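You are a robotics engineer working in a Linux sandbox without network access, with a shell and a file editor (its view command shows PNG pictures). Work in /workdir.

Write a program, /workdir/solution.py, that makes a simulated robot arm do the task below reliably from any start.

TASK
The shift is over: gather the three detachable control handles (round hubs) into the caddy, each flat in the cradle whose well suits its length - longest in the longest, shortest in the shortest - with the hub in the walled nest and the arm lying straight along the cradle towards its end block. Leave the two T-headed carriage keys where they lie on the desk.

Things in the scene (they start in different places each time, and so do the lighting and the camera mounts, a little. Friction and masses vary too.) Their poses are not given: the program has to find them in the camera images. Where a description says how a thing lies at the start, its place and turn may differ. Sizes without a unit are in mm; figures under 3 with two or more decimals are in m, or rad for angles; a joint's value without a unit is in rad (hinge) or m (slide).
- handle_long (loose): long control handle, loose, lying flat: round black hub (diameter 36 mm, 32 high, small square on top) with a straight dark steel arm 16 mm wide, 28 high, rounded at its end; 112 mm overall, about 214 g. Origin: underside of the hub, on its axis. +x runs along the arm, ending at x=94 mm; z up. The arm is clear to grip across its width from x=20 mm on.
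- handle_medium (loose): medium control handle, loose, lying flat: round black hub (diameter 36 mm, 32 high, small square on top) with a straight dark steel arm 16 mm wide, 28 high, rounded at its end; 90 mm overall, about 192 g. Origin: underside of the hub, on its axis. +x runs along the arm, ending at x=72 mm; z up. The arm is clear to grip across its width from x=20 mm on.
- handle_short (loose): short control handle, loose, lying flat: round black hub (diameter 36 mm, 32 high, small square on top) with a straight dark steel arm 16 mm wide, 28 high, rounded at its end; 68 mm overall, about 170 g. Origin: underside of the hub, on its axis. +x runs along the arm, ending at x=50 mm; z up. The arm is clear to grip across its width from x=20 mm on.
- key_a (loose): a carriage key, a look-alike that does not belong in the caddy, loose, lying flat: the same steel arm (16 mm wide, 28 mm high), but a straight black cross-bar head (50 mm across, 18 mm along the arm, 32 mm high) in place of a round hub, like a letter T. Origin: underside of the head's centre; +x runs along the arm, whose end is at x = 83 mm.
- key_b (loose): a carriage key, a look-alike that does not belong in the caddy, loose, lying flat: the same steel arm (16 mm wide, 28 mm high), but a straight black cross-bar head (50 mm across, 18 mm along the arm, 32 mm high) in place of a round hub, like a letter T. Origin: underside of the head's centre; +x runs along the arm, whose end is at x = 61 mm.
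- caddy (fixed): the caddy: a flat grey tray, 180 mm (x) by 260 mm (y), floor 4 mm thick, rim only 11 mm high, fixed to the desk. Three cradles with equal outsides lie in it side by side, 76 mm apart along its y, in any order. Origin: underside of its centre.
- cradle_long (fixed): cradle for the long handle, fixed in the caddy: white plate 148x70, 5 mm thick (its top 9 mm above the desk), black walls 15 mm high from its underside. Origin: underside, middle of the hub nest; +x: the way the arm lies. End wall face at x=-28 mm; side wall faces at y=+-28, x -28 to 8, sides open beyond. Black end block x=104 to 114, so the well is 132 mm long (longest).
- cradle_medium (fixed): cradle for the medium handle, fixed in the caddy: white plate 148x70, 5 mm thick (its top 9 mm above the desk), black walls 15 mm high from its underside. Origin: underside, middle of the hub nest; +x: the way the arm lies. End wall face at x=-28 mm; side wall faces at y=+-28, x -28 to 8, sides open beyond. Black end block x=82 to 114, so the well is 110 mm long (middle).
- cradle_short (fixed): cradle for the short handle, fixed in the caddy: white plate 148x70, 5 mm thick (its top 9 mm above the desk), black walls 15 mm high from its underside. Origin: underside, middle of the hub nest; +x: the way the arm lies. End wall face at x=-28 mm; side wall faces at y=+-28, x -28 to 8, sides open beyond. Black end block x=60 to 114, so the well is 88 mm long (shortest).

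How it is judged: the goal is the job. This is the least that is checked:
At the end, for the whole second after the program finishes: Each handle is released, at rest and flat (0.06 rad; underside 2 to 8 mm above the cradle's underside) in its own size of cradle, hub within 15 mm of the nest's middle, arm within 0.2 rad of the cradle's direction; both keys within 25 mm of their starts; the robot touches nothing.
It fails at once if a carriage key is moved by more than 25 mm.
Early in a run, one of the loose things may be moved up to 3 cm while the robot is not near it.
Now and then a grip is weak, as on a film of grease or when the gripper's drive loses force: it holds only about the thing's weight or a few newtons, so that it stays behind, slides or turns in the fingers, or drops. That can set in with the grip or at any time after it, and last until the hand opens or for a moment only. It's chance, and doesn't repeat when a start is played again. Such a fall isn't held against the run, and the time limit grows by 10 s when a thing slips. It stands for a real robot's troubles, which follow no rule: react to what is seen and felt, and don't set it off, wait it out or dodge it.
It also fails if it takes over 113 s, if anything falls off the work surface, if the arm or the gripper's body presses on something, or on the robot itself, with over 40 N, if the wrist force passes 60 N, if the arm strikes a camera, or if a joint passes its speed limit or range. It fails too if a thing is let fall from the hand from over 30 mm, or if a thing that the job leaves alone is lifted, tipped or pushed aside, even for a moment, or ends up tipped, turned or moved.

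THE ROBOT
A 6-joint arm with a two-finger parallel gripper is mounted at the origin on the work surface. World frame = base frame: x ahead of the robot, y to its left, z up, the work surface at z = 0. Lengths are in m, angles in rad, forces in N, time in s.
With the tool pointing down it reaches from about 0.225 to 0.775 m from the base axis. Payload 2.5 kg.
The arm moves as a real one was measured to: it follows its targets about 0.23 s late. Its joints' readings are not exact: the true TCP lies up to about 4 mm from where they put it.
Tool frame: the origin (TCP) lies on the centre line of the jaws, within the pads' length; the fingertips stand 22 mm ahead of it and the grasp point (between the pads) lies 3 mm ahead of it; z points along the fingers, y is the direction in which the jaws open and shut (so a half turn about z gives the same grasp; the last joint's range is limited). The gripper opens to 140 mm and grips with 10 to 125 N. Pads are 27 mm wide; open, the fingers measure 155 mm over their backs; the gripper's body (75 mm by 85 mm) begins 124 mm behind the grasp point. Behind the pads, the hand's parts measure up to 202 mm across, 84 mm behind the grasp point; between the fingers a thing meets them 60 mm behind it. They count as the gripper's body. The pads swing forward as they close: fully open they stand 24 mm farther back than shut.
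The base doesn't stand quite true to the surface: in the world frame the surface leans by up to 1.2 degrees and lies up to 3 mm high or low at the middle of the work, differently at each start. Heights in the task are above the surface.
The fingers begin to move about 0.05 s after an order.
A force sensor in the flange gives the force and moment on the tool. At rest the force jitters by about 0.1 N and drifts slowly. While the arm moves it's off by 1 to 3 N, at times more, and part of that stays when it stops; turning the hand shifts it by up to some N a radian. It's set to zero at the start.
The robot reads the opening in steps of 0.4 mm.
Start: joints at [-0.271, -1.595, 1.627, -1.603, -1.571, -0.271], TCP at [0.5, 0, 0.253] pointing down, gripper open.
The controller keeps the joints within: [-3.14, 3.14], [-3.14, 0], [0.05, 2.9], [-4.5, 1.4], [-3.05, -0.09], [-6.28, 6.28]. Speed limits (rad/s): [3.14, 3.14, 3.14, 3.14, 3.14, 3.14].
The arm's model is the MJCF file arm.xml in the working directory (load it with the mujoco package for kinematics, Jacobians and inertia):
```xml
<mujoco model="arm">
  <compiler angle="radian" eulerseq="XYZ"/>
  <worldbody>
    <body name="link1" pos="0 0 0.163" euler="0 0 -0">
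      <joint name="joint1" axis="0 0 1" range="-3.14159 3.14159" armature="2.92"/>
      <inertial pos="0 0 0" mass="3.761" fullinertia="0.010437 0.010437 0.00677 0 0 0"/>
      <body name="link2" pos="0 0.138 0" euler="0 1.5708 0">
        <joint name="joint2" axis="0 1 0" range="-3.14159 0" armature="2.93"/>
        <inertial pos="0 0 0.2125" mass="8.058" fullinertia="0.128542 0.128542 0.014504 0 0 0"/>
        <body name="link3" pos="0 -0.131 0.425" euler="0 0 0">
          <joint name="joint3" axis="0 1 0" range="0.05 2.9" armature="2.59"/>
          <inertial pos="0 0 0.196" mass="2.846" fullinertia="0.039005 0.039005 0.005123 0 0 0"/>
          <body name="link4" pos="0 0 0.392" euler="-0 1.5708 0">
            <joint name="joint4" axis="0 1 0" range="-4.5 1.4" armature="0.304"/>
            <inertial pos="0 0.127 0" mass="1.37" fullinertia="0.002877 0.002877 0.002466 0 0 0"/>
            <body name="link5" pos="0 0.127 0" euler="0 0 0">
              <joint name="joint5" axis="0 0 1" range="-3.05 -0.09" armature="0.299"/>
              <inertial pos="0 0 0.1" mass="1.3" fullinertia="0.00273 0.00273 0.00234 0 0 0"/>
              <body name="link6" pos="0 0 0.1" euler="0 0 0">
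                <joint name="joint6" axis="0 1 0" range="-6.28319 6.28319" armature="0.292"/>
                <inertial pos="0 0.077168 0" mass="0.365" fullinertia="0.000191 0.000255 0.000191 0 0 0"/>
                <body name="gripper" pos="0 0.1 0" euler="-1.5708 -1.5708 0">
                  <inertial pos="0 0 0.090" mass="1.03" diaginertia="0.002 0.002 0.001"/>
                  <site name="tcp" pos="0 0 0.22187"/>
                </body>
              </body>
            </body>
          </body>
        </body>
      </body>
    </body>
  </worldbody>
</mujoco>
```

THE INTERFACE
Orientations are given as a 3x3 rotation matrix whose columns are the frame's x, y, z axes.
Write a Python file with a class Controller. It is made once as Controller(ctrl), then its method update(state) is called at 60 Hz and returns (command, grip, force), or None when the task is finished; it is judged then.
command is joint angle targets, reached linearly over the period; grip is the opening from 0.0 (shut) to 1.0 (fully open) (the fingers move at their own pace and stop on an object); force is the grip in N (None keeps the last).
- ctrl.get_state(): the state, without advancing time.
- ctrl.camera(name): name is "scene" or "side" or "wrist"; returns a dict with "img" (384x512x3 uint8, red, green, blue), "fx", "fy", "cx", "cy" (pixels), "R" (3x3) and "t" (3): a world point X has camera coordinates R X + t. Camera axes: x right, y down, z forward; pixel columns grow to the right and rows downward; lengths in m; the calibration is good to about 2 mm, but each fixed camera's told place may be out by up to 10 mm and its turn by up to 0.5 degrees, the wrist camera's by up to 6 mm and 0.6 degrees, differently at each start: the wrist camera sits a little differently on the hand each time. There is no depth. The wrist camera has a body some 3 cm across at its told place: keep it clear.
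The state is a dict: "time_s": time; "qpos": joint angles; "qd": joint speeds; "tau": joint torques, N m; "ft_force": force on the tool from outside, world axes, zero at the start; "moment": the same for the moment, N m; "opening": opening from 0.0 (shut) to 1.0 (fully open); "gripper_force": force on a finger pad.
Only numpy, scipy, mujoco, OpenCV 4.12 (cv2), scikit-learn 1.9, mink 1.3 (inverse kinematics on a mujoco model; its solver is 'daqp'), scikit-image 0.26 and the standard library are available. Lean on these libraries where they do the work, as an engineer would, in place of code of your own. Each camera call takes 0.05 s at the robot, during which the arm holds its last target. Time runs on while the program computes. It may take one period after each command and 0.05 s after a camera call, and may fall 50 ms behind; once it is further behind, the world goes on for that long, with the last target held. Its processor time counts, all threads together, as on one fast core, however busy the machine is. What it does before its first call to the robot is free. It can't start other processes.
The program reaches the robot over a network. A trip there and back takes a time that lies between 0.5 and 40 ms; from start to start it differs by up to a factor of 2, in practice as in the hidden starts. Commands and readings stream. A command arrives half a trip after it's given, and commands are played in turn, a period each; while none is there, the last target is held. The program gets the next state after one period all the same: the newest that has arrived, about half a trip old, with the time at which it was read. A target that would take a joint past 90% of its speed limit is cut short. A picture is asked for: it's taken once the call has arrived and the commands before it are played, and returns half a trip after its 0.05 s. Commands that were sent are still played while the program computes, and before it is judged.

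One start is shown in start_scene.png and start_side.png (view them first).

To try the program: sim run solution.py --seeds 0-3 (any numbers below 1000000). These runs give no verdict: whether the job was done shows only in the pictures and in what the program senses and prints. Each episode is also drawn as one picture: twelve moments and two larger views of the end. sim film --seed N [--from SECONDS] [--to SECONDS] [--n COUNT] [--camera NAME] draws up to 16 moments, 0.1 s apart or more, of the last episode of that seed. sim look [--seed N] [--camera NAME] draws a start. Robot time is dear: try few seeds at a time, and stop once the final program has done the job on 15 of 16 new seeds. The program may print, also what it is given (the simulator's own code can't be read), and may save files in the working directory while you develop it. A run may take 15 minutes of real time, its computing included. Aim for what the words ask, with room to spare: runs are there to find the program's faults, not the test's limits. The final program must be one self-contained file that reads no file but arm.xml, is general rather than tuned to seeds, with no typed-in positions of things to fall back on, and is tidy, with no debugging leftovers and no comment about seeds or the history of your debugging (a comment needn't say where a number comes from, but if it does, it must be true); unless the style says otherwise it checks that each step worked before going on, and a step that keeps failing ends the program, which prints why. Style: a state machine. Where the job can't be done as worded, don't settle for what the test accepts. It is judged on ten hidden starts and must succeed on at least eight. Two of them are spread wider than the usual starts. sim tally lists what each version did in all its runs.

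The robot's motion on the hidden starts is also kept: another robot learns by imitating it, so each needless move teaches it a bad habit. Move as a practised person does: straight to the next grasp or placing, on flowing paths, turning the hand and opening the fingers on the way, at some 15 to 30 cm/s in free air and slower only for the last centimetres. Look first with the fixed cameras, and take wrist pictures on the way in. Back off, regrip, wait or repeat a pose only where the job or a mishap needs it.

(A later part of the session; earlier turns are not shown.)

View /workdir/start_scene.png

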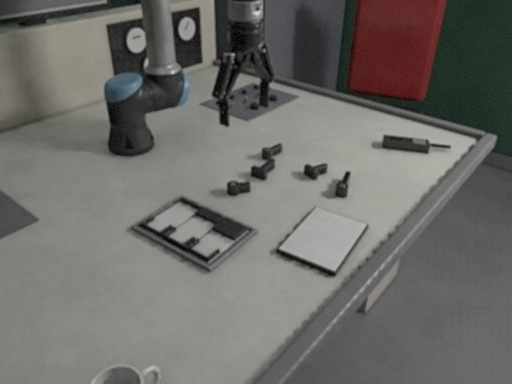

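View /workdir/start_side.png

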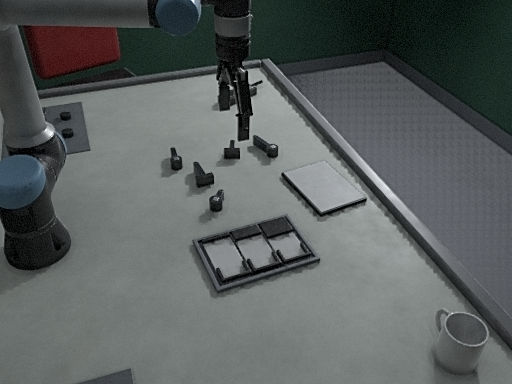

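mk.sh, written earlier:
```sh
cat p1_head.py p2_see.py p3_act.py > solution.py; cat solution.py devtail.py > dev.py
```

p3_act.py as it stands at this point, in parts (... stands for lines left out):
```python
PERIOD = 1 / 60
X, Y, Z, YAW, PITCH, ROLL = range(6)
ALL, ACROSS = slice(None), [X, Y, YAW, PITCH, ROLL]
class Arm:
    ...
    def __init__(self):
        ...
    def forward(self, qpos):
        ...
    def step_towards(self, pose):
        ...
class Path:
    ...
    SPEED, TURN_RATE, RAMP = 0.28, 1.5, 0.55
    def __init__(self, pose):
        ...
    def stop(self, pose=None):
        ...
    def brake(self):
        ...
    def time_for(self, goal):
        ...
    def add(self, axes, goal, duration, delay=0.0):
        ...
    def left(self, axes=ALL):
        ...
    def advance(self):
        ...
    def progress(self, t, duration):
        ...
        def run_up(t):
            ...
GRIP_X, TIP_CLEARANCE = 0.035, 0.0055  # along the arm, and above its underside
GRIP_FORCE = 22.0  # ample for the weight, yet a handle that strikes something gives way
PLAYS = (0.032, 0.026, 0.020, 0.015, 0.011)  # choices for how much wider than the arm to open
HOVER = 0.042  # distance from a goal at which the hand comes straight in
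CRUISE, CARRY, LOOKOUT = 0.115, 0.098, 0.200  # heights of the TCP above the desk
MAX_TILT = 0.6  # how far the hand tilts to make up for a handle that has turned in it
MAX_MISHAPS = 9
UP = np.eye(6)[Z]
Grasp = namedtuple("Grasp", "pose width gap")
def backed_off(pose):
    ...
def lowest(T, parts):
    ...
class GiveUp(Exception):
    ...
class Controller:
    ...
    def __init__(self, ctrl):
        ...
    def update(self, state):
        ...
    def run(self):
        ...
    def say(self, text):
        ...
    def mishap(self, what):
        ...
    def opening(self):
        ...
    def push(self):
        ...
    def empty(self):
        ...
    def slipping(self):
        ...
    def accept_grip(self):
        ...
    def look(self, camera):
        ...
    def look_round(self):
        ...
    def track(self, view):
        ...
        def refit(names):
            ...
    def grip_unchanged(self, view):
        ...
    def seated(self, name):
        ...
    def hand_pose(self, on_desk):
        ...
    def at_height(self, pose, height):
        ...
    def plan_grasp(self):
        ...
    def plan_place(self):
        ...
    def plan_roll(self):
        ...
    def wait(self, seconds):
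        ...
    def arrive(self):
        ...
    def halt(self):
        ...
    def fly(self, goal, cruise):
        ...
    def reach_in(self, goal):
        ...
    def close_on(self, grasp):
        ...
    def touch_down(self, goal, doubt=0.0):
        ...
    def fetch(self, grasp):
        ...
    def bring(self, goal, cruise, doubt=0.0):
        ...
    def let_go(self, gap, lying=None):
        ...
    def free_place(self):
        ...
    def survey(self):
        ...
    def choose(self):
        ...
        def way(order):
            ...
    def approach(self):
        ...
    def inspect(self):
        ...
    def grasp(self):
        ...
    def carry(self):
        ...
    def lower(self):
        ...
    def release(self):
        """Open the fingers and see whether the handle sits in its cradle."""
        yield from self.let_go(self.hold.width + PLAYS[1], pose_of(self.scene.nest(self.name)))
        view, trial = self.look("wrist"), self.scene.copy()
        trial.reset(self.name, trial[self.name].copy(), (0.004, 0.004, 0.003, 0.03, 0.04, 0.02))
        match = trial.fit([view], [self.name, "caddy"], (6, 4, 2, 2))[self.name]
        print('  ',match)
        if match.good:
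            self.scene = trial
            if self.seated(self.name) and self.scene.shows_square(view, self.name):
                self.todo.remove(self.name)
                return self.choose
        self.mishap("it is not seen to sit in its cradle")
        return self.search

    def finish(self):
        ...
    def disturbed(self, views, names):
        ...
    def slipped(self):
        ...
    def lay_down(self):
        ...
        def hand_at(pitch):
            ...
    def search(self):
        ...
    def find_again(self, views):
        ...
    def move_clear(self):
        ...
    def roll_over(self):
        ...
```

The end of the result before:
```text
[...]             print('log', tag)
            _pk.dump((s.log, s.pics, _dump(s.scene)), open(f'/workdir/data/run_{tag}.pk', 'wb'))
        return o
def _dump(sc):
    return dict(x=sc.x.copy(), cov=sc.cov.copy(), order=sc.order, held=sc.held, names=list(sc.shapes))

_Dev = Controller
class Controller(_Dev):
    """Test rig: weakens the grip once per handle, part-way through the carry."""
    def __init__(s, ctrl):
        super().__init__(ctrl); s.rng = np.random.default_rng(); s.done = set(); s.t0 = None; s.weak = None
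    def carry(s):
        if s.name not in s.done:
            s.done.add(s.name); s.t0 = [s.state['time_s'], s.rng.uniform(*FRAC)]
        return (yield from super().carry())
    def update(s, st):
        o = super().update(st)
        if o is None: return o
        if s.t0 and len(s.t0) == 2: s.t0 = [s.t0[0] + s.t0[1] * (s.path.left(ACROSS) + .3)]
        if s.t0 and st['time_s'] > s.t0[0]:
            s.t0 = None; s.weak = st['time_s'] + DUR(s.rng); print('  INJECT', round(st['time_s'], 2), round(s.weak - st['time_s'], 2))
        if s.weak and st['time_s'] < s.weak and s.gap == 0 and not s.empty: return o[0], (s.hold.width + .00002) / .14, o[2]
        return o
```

```bash
cd /workdir; sed -n 205,400p p3_act.py
```

```bash
cd /workdir; sim tally; ls pics | tail; sim --help
```

```text
                self.mount = View.extrinsic(shot) @ hand
            hand = np.linalg.inv(View.extrinsic(shot)) @ self.mount
            self.scene.reset("wobble", 0, Scene.WOBBLE)
        return View(camera, shot, hand, now["opening"] * STROKE, joints)

    def look_round(self):
        return [self.look(camera) for camera in ("side", "scene", "wrist")]

    def track(self, view):
        """Bring the loose things up to date; return those at the hand that are not found."""
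        def refit(names):
            trial = self.scene.copy()
            for name in names:
                trial.loosen(name, (0.002, 0.002, 0.0003, 0.02, 0, 0))
            return trial, trial.fit([view], names, (6, 4, 2, 2))

        trial, matches = refit([name for name in THINGS if name not in HANDLES or name in self.todo])
        if any(match.seen and not match.good for match in matches.values()):
            yield
            trial, _ = refit([name for name, match in matches.items() if match.good])
        self.scene, missing = trial, []
        print('  ',{k:(m.count,round(m.share,2)) for k,m in matches.items()})
        for name, match in matches.items():
            close = distance_to(self.path.goal[:2], name, self.scene[name]) < 0.09
            doubtful = match.share < 0.8 if name == self.name else not match.good and (close or match.seen)
            if doubtful:
                yield
                trial, again = self.scene.refind(view, name)
                print('  refind',name,again,((trial[name]-self.scene[name])*1e3).round(1))
                if again.good and again.merit > match.merit + 8:
                    self.scene, match = trial, again
            if not match.good if name == self.name else close and match.merit < -12:
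                missing.append(name)
        return missing

    def grip_unchanged(self, view):
        """Whether a picture shows the handle still about as it was held."""
        trial, match = self.scene.check_grip(view, thorough=False)
        change = np.abs(trial[self.name] - self.scene[self.name])[[X, Z, PITCH]]
        print('  grip',match.count,round(match.share,2),(trial[self.name]*1e3).round(1))
        if not match.good or np.any(change > (0.005, 0.007, 0.15)):
            return False
        if np.any(change > (0.002, 0.0025, 0.04)):
            self.scene = trial
        return True

    def seated(self, name):
        x, y, z, yaw, pitch, roll = pose_of(np.linalg.inv(self.scene.nest(name)) @ frame(*self.scene[name]))
        print('  seated',name,(np.array([x,y,z,yaw,pitch,roll])*1e3).round(1))
        return np.hypot(x, y) < 0.011 and abs(z) < 0.004 and np.all(np.abs([yaw, pitch, roll]) < (0.13, 0.06, 0.15))

    # ---- plans

    def hand_pose(self, on_desk):
        """The pose for a hand transform on the desk, by the shortest turn the wrist allows."""
        pose = pose_of(self.scene.desk() @ on_desk)
        turn = wrap(pose[YAW] - self.path.goal[YAW])
        if abs(self.arm.target.q[5] - turn) > 4.8:
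            turn -= np.sign(turn) * 2 * np.pi
        pose[YAW] = self.path.goal[YAW] + turn
        return pose

    def at_height(self, pose, height):
        """The same pose at a height above the desk."""
        pose = pose.copy()
        pose[Z] = apply(self.scene.desk(), np.array([*pose[:2], height]))[2]
        return pose

    def plan_grasp(self):
        """The grasp that best clears what lies round the handle, or None.

        It is across the arm near the hub if there is room, else farther out or on the hub.
        """
        pose = self.scene[self.name]
        way = way_up(pose)
        # Each hold: place along the handle, width, depth, clearance below the fingertips, cost.
        arm = (ARM_HEIGHT, ARM_WIDTH) if way % 2 else (ARM_WIDTH, ARM_HEIGHT)
        holds = [(x, *arm, TIP_CLEARANCE, x - GRIP_X) for x in np.arange(GRIP_X, ARM_END[self.name] - 0.007, 0.006)]
        hub = (HUB_HEIGHT, 2 * HUB_RADIUS) if way % 2 else (2 * HUB_RADIUS, ARM_HEIGHT)
        holds.append((0.0, *hub, WALL_TOP - PLATE_TOP + 0.003, 0.01))
        lean = np.array([pose[PITCH] * (way == 0), wrap(pose[ROLL] - way * np.pi / 2)])
        lean *= np.abs(lean) > (0.06, 0.12)
        level = frame(*pose[:2], 0, pose[YAW])
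        heights, middle = self.scene.heights(level, 0.15, self.name), 150
        plans = []
        for along, width, depth, clearance, cost in holds:
            axis = apply(np.linalg.inv(level) @ frame(*pose), np.array([along, 0, ARM_HEIGHT / 2]))
            for play, margin in itertools.product(PLAYS, (0.005, 0.002)):
                fingers = np.array([PAD_WIDTH / 2, (width + play) / 2 + PAD_THICKNESS])
                low, high = (middle + np.round(1000 * (axis[:2] + side * (fingers + margin))).astype(int)
                             for side in (-1, 1))
                below = heights[low[0]:high[0] + 1, low[1]:high[1] + 1].max() + fingers @ np.abs(np.sin(lean))
                tips = max(axis[2] - depth / 2 + clearance, below + 0.003)
                overlap = axis[2] + depth / 2 - tips
                if overlap > 0.007:
                    plans.append((cost - play - 4 * overlap + 0.05 * (margin < 0.005), width, play, axis, tips))
        if not plans:
            return None
        _, width, play, axis, tips = min(plans, key=lambda plan: plan[0])
        hand = level @ frame(*axis, 0, *lean) @ frame(z=tips - axis[2] - tip_height(width))
        return Grasp(self.hand_pose(hand), width, width + play)

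    def plan_place(self):
        """The hand's pose that lays the held handle flat in its cradle, fingertips clear."""
        hand = np.linalg.inv(frame(*self.scene[self.name]))
        clear = max(0.0015 - lowest(hand, pad_parts(self.hold.width)), 0)
        return self.hand_pose(self.scene.nest(self.name) @ frame(z=clear) @ hand)

    def plan_roll(self):
        """Hand poses before and after a quarter turn of the handle gripped end to end.

        The hand swings from leaning 45 degrees one way to 45 degrees the other. None if
        there is no room for that, or if the arm could not take those postures.
        """
        pose, length = self.scene[self.name], ARM_END[self.name] + HUB_RADIUS
        way = way_up(pose)
        sense = 1 if way == 3 else -1
        x, y, _ = apply(frame(*pose), HUB_MIDDLE + (length / 2 - HUB_RADIUS, 0, 0))
        level = frame(x, y, 0, pose[3])
        reach = round(500 * length) + 30
        if self.scene.heights(level, 0.1, self.name)[100 - reach:101 + reach, 50:151].max() > 0:
            return None
        # One corner of each pad is just above the desk before the turn, the other after it.
        corner, half = 0.003, PAD_WIDTH / 2 * np.sqrt(0.5)
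        before, after = HUB_LEVEL[way], HUB_LEVEL[(way + sense) % 4]
        tips = frame(0, -sense * (after - corner - half), corner + half, roll=-sense * np.pi / 4)
        turn = frame(z=after) @ frame(roll=sense * np.pi / 2) @ frame(z=-before)
        yaw = min((np.pi / 2, -np.pi / 2), key=lambda a: abs(wrap(pose[3] + a - self.path.goal[YAW])))
        hands = [level @ T @ tips @ frame(z=-tip_height(length), yaw=yaw) for T in (np.eye(4), turn)]
        if not all(0.27 < np.hypot(*apply(hand, np.array([0, 0, 0.32]))[:2]) < 0.72 for hand in hands):
            return None
        start, end = (self.hand_pose(hand) for hand in hands)
        end[YAW] = start[YAW] + wrap(end[YAW] - start[YAW])
        return Grasp(start, length, length + 0.022), end

    # ---- skills

    def wait(self, seconds):
        for _ in range(round(seconds / PERIOD)):
            yield

    def arrive(self):
        yield from self.wait(self.path.left() + 0.35)

    def halt(self):
        """Stop a descent short: the arm lags its target, so put the target as far above it."""
        lag = max(self.hand[2, 3] - self.path.pose[Z], 0)
        self.path.stop(np.r_[self.path.pose[:2], self.hand[2, 3] + 0.6 * lag, self.path.pose[3:]])

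    def fly(self, goal, cruise):
        """Start an arc: up to the cruising height, across, and down to the goal."""
        across, delay = self.path.time_for(goal), 0.0
        top = self.at_height(self.path.goal, cruise)
        if np.hypot(*(goal - top)[:2]) < 0.01 and abs(goal[YAW] - top[YAW]) < 0.2:
            top[Z] = goal[Z]
        top[Z] = max(top[Z], goal[Z])
        if top[Z] > self.path.goal[Z] + 0.001:
            rise = max(0.75, (top[Z] - self.path.goal[Z]) / 0.25 + 0.4)
            delay = 0.37 * rise
            self.path.add([Z], top, rise)
        self.path.add(ACROSS, goal, across, delay)
        down = max(0.8, (self.path.goal[Z] - goal[Z]) / 0.2 + 0.55)
        self.path.add([Z], goal, down, max(delay + across + 0.35 - down, 2 * delay))

    def reach_in(self, goal):
        """Come in along the fingers to a grasp; False if they meet something."""
        hover = backed_off(goal)
        line = goal + (hover - goal) * np.clip((self.path.goal[Z] - goal[Z]) / (hover[Z] - goal[Z]), 0, 1)
        change = line - self.path.goal
        print('  corr',(change*1e3).round(1),self.gap)
        self.path.add(ACROSS, line, self.path.time_for(line))
        small = np.hypot(*change[:2]) < 0.004 and np.abs(change[3:]).max() < 0.1
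        self.path.add(ALL, goal, 0.7, 0.0 if small else max(self.path.left(ACROSS) - 0.15, 0))
        rest = self.push
        while self.path.left() > 0 or self.hand[2, 3] > goal[Z] + 0.003:
            if self.push - rest > 8 or self.path.idle > 1.0:
                self.halt()
                self.mishap("the fingers met something")
                return False
            yield
        return True

    def close_on(self, grasp):
        """Shut the fingers; False, with them open again, if they don't stop at its width."""
        self.gap = 0.0
        readings = deque(maxlen=5)
        for _ in range(60):
            yield
            readings.append(self.opening)
            stopped = self.opening < grasp.gap - 0.003 and len(readings) == 5 and np.ptp(readings) < 0.0005
            if stopped or self.state["gripper_force"] > 0.9 * GRIP_FORCE:
                break
        if abs(self.opening - grasp.width) < 0.005:
            held = pose_of(np.linalg.inv(self.hand) @ self.scene.world(self.name))
            self.source, self.hold, self.scene.held = self.scene[self.name].copy(), grasp, self.name
            self.scene.put(self.name, held)
```

```text
version 1, cap.py: 2 runs, on seeds 0-1; peak wrist force 0 N, highest fall 0 mm, largest shift of a thing to be left alone 0 mm
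version 2, cap.py: 46 runs, on seeds 2-15,100-131; peak wrist force 0 N, highest fall 0 mm, largest shift of a thing to be left alone 0 mm
version 3, fly.py: 1 runs, on seeds 12; peak wrist force 1 N, highest fall 0 mm, largest shift of a thing to be left alone 0 mm
version 4, dev.py: 1 runs, on seeds 12; peak wrist force 64 N, highest fall 0 mm, largest shift of a thing to be left alone 0 mm
version 5, dev.py: 2 runs, on seeds 12-13; peak wrist force 15 N, highest fall 0 mm, largest shift of a thing to be left alone 0 mm
version 6, dev.py: 6 runs, on seeds 20-25; peak wrist force 22 N, highest fall 0 mm, largest shift of a thing to be left alone 0 mm
version 7, drop.py: 2 runs, on seeds 30-31; peak wrist force 19 N, highest fall 0 mm, largest shift of a thing to be left alone 0 mm
version 8, drop.py: 2 runs, on seeds 32-33; peak wrist force 20 N, highest fall 1 mm, largest shift of a thing to be left alone 0 mm
version 9, drop.py: 3 runs, on seeds 32-34; peak wrist force 68 N, highest fall 43 mm, largest shift of a thing to be left alone 1 mm
version 10, drop.py: 4 runs, on seeds 33-36; peak wrist force 15 N, highest fall 46 mm, largest shift of a thing to be left alone 0 mm
The program as it stands hasn't run.
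film_69_34.png
film_69_35.png
film_69_36.png
look_1.png
look_2.png
look_3.png
look_4.png
look_5.png
look_6.png
look_7.png
usage: sim [-h] {run,look,film,tally} ...

positional arguments:
  {run,look,film,tally}

options:
  -h, --help            show this help message and exit
```

```bash
cd /workdir; python - <<'E'
s=open('p3_act.py').read()
s=s.replace("""        print('  ',match)
        if match.good:
            self.scene = trial
            if self.seated""","""        print('  ',match)
        if not match.good:
            yield
            trial, match = self.scene.refind(view, self.name)
            print('  refind',match)
        if match.good:
            self.scene = trial
            if self.seated""")
s=s.replace("np.hypot(x, y) < 0.011 and abs(z) < 0.004 and np.all(np.abs([yaw, pitch, roll]) < (0.13, 0.06, 0.15))","np.hypot(x, y) < 0.009 and abs(z) < 0.004 and np.all(np.abs([yaw, pitch, roll]) < (0.11, 0.06, 0.15))")
open('p3_act.py','w').write(s)
E
FRAC="(.5,.8)" DUR="r.uniform(.25,.4)" sh mk.sh; sim run drop.py --seeds 37-39 > r.txt; grep -v '^ *{' r.txt | cut -c1-170 | grep -v -e corr -e tried -e '  level' | head -230
```

```text
seed 37: ran (46.04 s, 3.38 s of it while the program computed)
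  peaks (forces smoothed over 0.04 s; joint_speed as a share of its limit): {'wrist_N': 17.14, 'joint_speed': 0.65}
  printed:
    0.00 STATE survey
    0.00 STATE choose
    1.33 STATE approach
    3.03 STATE inspect
      refind long Match(count=14, share=0.21428571428571427) [ -30.2  -20.     0.  -209.5   -0.    -0. ]
    3.14 STATE grasp
    4.29 STATE carry
      grip 58 0.98 [-34.4   0.2 -27.5   0.2 -10.4  -0.4]
      INJECT 6.42 0.26
    6.52 STATE slipped
      6.52 s  short handle: it slipped in the fingers
    6.97 STATE search
      fallen short Match(count=133, share=0.9473684210526315) [ 553. -110.    0. 1582.   -0.    0.] [(133, 0.94, 0), (115, 0.96, 2), (116, 0.95, 2), (115, 0.97, 2), (133,
      seated short [ 196.5    8.6   -8.9 -107.5   -0.9    0.2]
    8.22 STATE choose
    9.26 STATE approach
    10.29 STATE inspect
    10.29 STATE grasp
    11.53 STATE carry
      grip 59 1.0 [-33.9   0.2 -28.8   0.3 -22.4  -0.5]
      grip 52 1.0 [-35.3   0.1 -28.   -0.   15.3  -0.3]
    13.16 STATE lower
      touch 0.0
    14.43 STATE release
       Match(count=85, share=0.8588235294117647)
      seated short [-0.6 -0.4 -1.  14.4  3.2 -0.1]
    14.62 STATE choose
    14.74 STATE approach
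    17.93 STATE inspect
    17.93 STATE grasp
    19.17 STATE carry
      grip 65 1.0 [-34.1   0.3 -28.6   1.8 -25.1  -0.7]
      INJECT 21.54 0.36
    21.64 STATE slipped
     21.64 s  long handle: it slipped in the fingers
    22.19 STATE search
      fallen long Match(count=167, share=0.9520958083832335) [ 515. -162.   -0. 1622.   -0.    0.] [(154, 0.43, 1), (134, 0.38, 1), (144, 0.47, 3), (139, 0.44, 1), (167, 
      seated long [148.1 -23.9  -8.9 -68.7  -1.6   0.2]
    23.39 STATE choose
    24.43 STATE approach
    25.47 STATE inspect
    25.47 STATE grasp
    26.71 STATE carry
      grip 64 1.0 [-34.3   0.3 -28.9   1.3 -23.4  -0.6]
      grip 61 1.0 [-34.4   0.3 -28.9   0.9 -19.7  -0.6]
    28.17 STATE lower
      touch 0.0
    29.43 STATE release
       Match(count=104, share=0.8076923076923077)
      seated long [-0.5 -0.1 -0.7  9.7  2.9  4.2]
    29.62 STATE choose
    29.74 STATE approach
    32.11 STATE inspect
    32.11 STATE grasp
    33.36 STATE carry
      grip 60 1.0 [-34.3   0.2 -29.    0.3 -21.5  -0.6]
      INJECT 35.35 0.35
    35.45 STATE slipped
     35.45 s  medium handle: it slipped in the fingers
    36.25 STATE release
       Match(count=80, share=0.0375)
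      refind Match(count=58, share=0.9827586206896551)
      seated medium [ 12.5 -11.3   0.1 -46.9  -0.    0.2]
     36.62 s  medium handle: it is not seen to sit in its cradle
    36.62 STATE search
      fallen medium Match(count=118, share=0.9067796610169492) [ 444. -306.    9. 1641.   -0.    0.] [(119, 0.39, 1), (96, 0.57, 3), (100, 0.55, 3), (103, 0.49, 1), (101,
      seated medium [ 13.7 -11.6   0.3 -49.3  -2.1   0.4]
    37.83 STATE choose
    38.83 STATE approach
    39.81 STATE inspect
    39.81 STATE grasp
    41.05 STATE carry
      grip 59 1.0 [-34.8   0.2 -27.8   0.1 -10.1  -0.4]
      grip 59 1.0 [-34.6   0.2 -28.    0.1 -19.   -0.5]
    41.81 STATE lower
      touch -0.0
    43.08 STATE release
       Match(count=95, share=0.7684210526315789)
      seated medium [ 1.5  0.1 -0.7 14.3  4.9 -1. ]
    43.28 STATE choose
    43.40 STATE finish
     44.35 s  all three handles are in their cradles
    log 248998
seed 38: ran (82.62 s, 8.32 s of it while the program computed)
  peaks (forces smoothed over 0.04 s; joint_speed as a share of its limit): {'wrist_N': 28.04, 'joint_speed': 0.79}
  printed:
    0.00 STATE survey
    0.00 STATE choose
    1.25 STATE approach
    3.13 STATE inspect
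    3.13 STATE grasp
    4.38 STATE carry
      grip 60 0.98 [-34.6   0.2 -28.6   0.5  -8.6  -0.5]
      INJECT 5.74 0.29
    5.84 STATE slipped
      5.84 s  medium handle: it slipped in the fingers
    6.33 STATE search
      fallen medium Match(count=116, share=0.6982758620689655) [  558.    42.    18.  2338.   157. -1571.] [(143, 0.37, 3), (133, 0.35, 3), (117, 0.39, 1), (136, 0.38, 1)
      seated medium [ 2.4300e+02  4.0000e-01  9.0000e+00  6.9340e+02  1.5620e+02 -1.5701e+03]
      fallen long Match(count=168, share=0.9166666666666666) [ 582.  -24.    0. 1268.   -0.    0.] [(162, 0.32, 0), (172, 0.91, 0), (148, 0.61, 0), (168, 0.86, 0), (172, 
      seated long [ 1.755e+02 -1.708e+02 -8.900e+00 -3.773e+02 -3.000e-01  9.000e-01]
    7.51 STATE choose
    10.49 STATE approach
    11.51 STATE inspect
    11.51 STATE grasp
    12.75 STATE carry
    13.02 STATE slipped
     13.02 s  short handle: it slipped in the fingers
    13.73 STATE choose
    13.75 STATE approach
      INJECT 14.22 0.26
    14.33 STATE inspect
      refind medium Match(count=39, share=0.10256410256410256) [-5.71e+01  6.00e-01 -0.00e+00 -6.86e+02 -0.00e+00 -0.00e+00]
    14.44 STATE grasp
    15.59 STATE carry
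      grip 46 1.0 [ -0.   -0.1 -33.9  -0.8  -3.    0. ]
      grip 33 0.85 [  0.9   0.  -33.1   0.  -36.8   0. ]
    17.36 STATE lower
      touch 0.3
    18.60 STATE release
       Match(count=77, share=0.8441558441558441)
      seated short [-0.7 -0.4 -0.  -8.8  3.5  1. ]
    18.80 STATE choose
    18.91 STATE move_clear
     18.91 s  medium handle: it lies overturned with no room to turn it
      touch -0.5
    25.01 STATE search
      fallen medium Match(count=142, share=0.9436619718309859) [  446.   107.    18. -2866.   157.  1571.] [(133, 0.68, 2), (141, 0.93, 1), (159, 0.82, 3), (160, 0.81, 3)
      seated medium [ 316.1  106.6    9.2 1768.4  155.3 1569.7]
    26.41 STATE choose
    27.40 STATE roll_over
     27.40 s  medium handle: it lies overturned
      touch 2.2
    33.28 STATE search
      fallen medium Match(count=156, share=0.967948717948718) [  442.   122.    -0. -3030.     0.    -0.] [(160, 0.57, 3), (155, 0.53, 3), (140, 0.59, 1), (140, 0.61, 1),
      seated medium [ 3.3200e+02  1.0960e+02 -8.9000e+00  1.6048e+03 -1.4000e+00 -1.3000e+00]
    35.12 STATE choose
    36.11 STATE approach
    37.77 STATE inspect
    37.77 STATE grasp
    39.02 STATE carry
      grip 60 0.98 [-34.3   0.3 -29.    0.1 -10.6  -1. ]
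      grip 48 0.94 [-34.7   0.2 -27.9  -0.1  -5.7  -0.5]
    41.12 STATE lower
      touch 0.5
    42.34 STATE release
       Match(count=98, share=0.7142857142857143)
      seated medium [-0.5  0.2 -0.5  3.5  7.3 12.5]
    42.54 STATE choose
    42.65 STATE approach
    44.18 STATE inspect
    44.18 STATE grasp
    45.43 STATE carry
      grip 60 1.0 [-34.6   0.1 -28.    1.   -4.1  -0.2]
      INJECT 46.71 0.3
    46.81 STATE slipped
     46.81 s  long handle: it slipped in the fingers
    47.29 STATE search
      fallen long Match(count=132, share=0.9848484848484849) [ 417. -160.   43. 1799.  -84. 3212.] [(144, 0.49, 3), (139, 0.47, 1), (132, 0.52, 3), (144, 0.47, 1), (163, 
      seated long [   52.4     4.6    34.7   150.4   -85.8 -3068.9]
    48.44 STATE choose
    49.48 STATE move_clear
     49.48 s  long handle: it lies overturned with no room to turn it
      touch 0.3
    54.35 STATE search
      fallen long Match(count=162, share=0.9814814814814815) [ 296. -263.   33. 2418.   58. 3142.] [(188, 0.55, 3), (180, 0.54, 1), (167, 0.5, 1), (170, 0.53, 1), (193, 0
      seated long [  -40.7   133.3    24.7   769.     55.1 -3140.6]
    55.75 STATE choose
    56.88 STATE roll_over
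     56.88 s  long handle: it lies overturned
      touch 1.4
    62.79 STATE search
      fallen long Match(count=171, share=0.9473684210526315) [ 284. -274.   18. 2380.  116. 1571.] [(172, 0.46, 1), (184, 0.64, 1), (172, 0.83, 1), (175, 0.73, 3), (177, 
      seated long [ -50.4  145.3    9.6  731.1  113.7 1571.6]
    64.62 STATE choose
    65.71 STATE roll_over
     65.71 s  long handle: it lies overturned
      touch 1.4
    71.12 STATE search
      fallen long Match(count=197, share=0.9289340101522843) [ 296. -262.    0. 2259.   -0.   -0.] [(182, 0.41, 3), (174, 0.53, 1), (184, 0.43, 1), (184, 0.5, 3), (195, 0
      seated long [-39.4 132.9  -8.3 609.8  -2.9   1.2]
    72.96 STATE choose
    73.98 STATE approach
    75.67 STATE inspect
    75.67 STATE grasp
    76.91 STATE carry
      grip 61 0.98 [-34.3   0.1 -28.6   0.5 -14.7  -0.4]
      grip 41 0.93 [-34.8  -0.  -27.5   0.   -3.    0.1]
    78.40 STATE lower
      touch 0.6
    79.63 STATE release
       Match(count=104, share=0.7596153846153846)
      seated long [-0.5 -0.  -0.5  5.3  3.1 16. ]
    79.83 STATE choose
    79.94 STATE finish
     80.89 s  all three handles are in their cradles
    log 028225
seed 39: ran (53.68 s, 5.68 s of it while the program computed)
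  peaks (forces smoothed over 0.04 s; joint_speed as a share of its limit): {'wrist_N': 15.14, 'joint_speed': 0.57}
  printed:
    0.00 STATE survey
    0.00 STATE choose
    1.29 STATE approach
    3.02 STATE inspect
    3.02 STATE grasp
    4.22 STATE carry
      grip 59 1.0 [-34.9  -0.1 -27.7  -0.3   5.5   0.2]
      INJECT 5.78 0.38
    5.88 STATE slipped
      5.88 s  long handle: it slipped in the fingers
    6.45 STATE search
      fallen long Match(count=119, share=0.680672268907563) [ 513. -132.   49. 1492.  278. 3135.] [(143, 0.5, 0), (116, 0.42, 1), (115, 0.47, 3), (113, 0.42, 3), (118, 0.
      seated long [ 116.8    6.2   40.2   39.5  278.2 3135.6]
      fallen medium Match(count=125, share=0.96) [ 478.   27.   -0. 1801.   -0.    0.] [(120, 0.56, 0), (128, 0.96, 0), (126, 0.97, 0), (129, 0.97, 0), (129, 0.97, 0), (1
      seated medium [270.5 135.8  -9.  348.1  -0.5   0.8]
    7.60 STATE choose
    10.28 STATE move_clear
     10.28 s  long handle: it lies overturned with no room to turn it
      touch -3.1
    15.81 STATE search
      fallen long Match(count=191, share=0.9947643979057592) [523. -35.  -0. -34.  -0.  -0.] [(191, 0.99, 0), (163, 0.99, 2), (163, 0.99, 2), (162, 0.99, 2), (162, 0.99, 
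      seated long [ 2.1400e+02  7.8000e+00 -9.0000e+00 -1.4862e+03  8.0000e-01 -1.0000e-01]
    17.19 STATE choose
    18.23 STATE approach
    20.51 STATE inspect
    20.51 STATE grasp
    21.71 STATE carry
```

```bash
cd /workdir; sed -n '/^seed 39/,$p' r.txt | grep -v '^ *{' | cut -c1-150 | tail -n +28 | grep -v -e corr -e tried; sim tally | tail -2; ls -t pics | head -3
```

```text
      touch -3.1
    15.81 STATE search
      level Match(count=191, share=0.9947643979057592) Match(count=191, share=0.9947643979057592)
      fallen long Match(count=191, share=0.9947643979057592) [523. -35.  -0. -34.  -0.  -0.] [(191, 0.99, 0), (163, 0.99, 2), (163, 0.99, 2), (162, 0.
      seated long [ 2.1400e+02  7.8000e+00 -9.0000e+00 -1.4862e+03  8.0000e-01 -1.0000e-01]
    17.19 STATE choose
    18.23 STATE approach
    20.51 STATE inspect
    20.51 STATE grasp
    21.71 STATE carry
      grip 60 1.0 [-35.1  -0.  -27.3  -0.1  -6.6   0.2]
      INJECT 23.42 0.3
    23.52 STATE slipped
     23.52 s  short handle: it slipped in the fingers
    24.00 STATE search
      level Match(count=123, share=0.983739837398374) Match(count=124, share=0.9758064516129032)
      fallen short Match(count=123, share=0.983739837398374) [ 525.   78.    0. 1589.   -0.   -0.] [(113, 0.54, 3), (115, 0.49, 1), (122, 0.61, 3), (1
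      seated short [327.1 -56.6  -8.9 135.4  -0.7   0.5]
    25.13 STATE choose
    26.08 STATE approach
    27.10 STATE inspect
    27.10 STATE grasp
    28.30 STATE carry
      grip 59 1.0 [-34.9  -0.3 -28.   -0.1   3.4   0.7]
      grip 52 0.98 [-35.2  -0.3 -27.6   0.    5.6   0.7]
    30.41 STATE lower
      touch -0.9
    31.73 STATE release
       Match(count=88, share=0.8977272727272727)
      seated short [-0.1 -1.  -0.3  5.1 -9.3 -0.6]
    31.93 STATE choose
    32.02 STATE approach
    33.83 STATE inspect
    33.83 STATE grasp
    35.05 STATE carry
      grip 59 1.0 [-34.3  -0.1 -29.2  -0.1 -18.9   0.1]
      INJECT 36.35 0.37
    36.45 STATE slipped
     36.45 s  medium handle: it slipped in the fingers
    37.02 STATE search
      level Match(count=96, share=0.6354166666666666) Match(count=84, share=0.9047619047619048)
      fallen medium Match(count=84, share=0.9047619047619048) [ 545. -130.   16. 1604.  238.   57.] [(72, 0.39, 1), (71, 0.56, 1), (73, 0.53, 1), (69,
      seated medium [122.7  50.6   7.2 150.6 237.1  57.1]
    38.17 STATE choose
    39.17 STATE approach
    40.94 STATE inspect
    40.94 STATE grasp
    42.15 STATE carry
      grip 77 0.9 [-52.5  -0.1 -28.9   0.8 -14.4   0.3]
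      grip 65 0.98 [-53.   -0.2 -28.    0.1  -5.6   0.1]
    44.07 STATE lower
      touch -0.4
    45.35 STATE release
       Match(count=113, share=0.8495575221238938)
      seated long [-0.2 -0.9 -0.3  5.7 -3.3  0.9]
    45.55 STATE choose
    45.66 STATE approach
    46.91 STATE inspect
    46.91 STATE grasp
    48.11 STATE carry
      grip 33 1.0 [-34.8  -0.1 -28.4  -0.1  -6.    0.2]
      grip 50 1.0 [-34.6  -0.2 -28.3  -0.  -11.1   0.5]
    49.52 STATE lower
      touch 0.2
    50.77 STATE release
       Match(count=94, share=0.851063829787234)
      seated medium [-0.5 -0.8 -0.6  8.5 -1.6 -1. ]
    50.97 STATE choose
    51.07 STATE finish
     52.02 s  all three handles are in their cradles
    log 530038
seed 37 drawn, picture: /workdir/pics/film_72_37.png
seed 38 drawn, picture: /workdir/pics/film_72_38.png
seed 39 drawn, picture: /workdir/pics/film_72_39.png
3 run
version 11, drop.py: 3 runs, on seeds 37-39; peak wrist force 28 N, highest fall 52 mm, largest shift of a thing to be left alone 0 mm
The program as it stands hasn't run.
film_72_39.png
film_72_38.png
film_72_37.png
```

View /workdir/pics/film_72_38.png

View /workdir/pics/film_72_39.png

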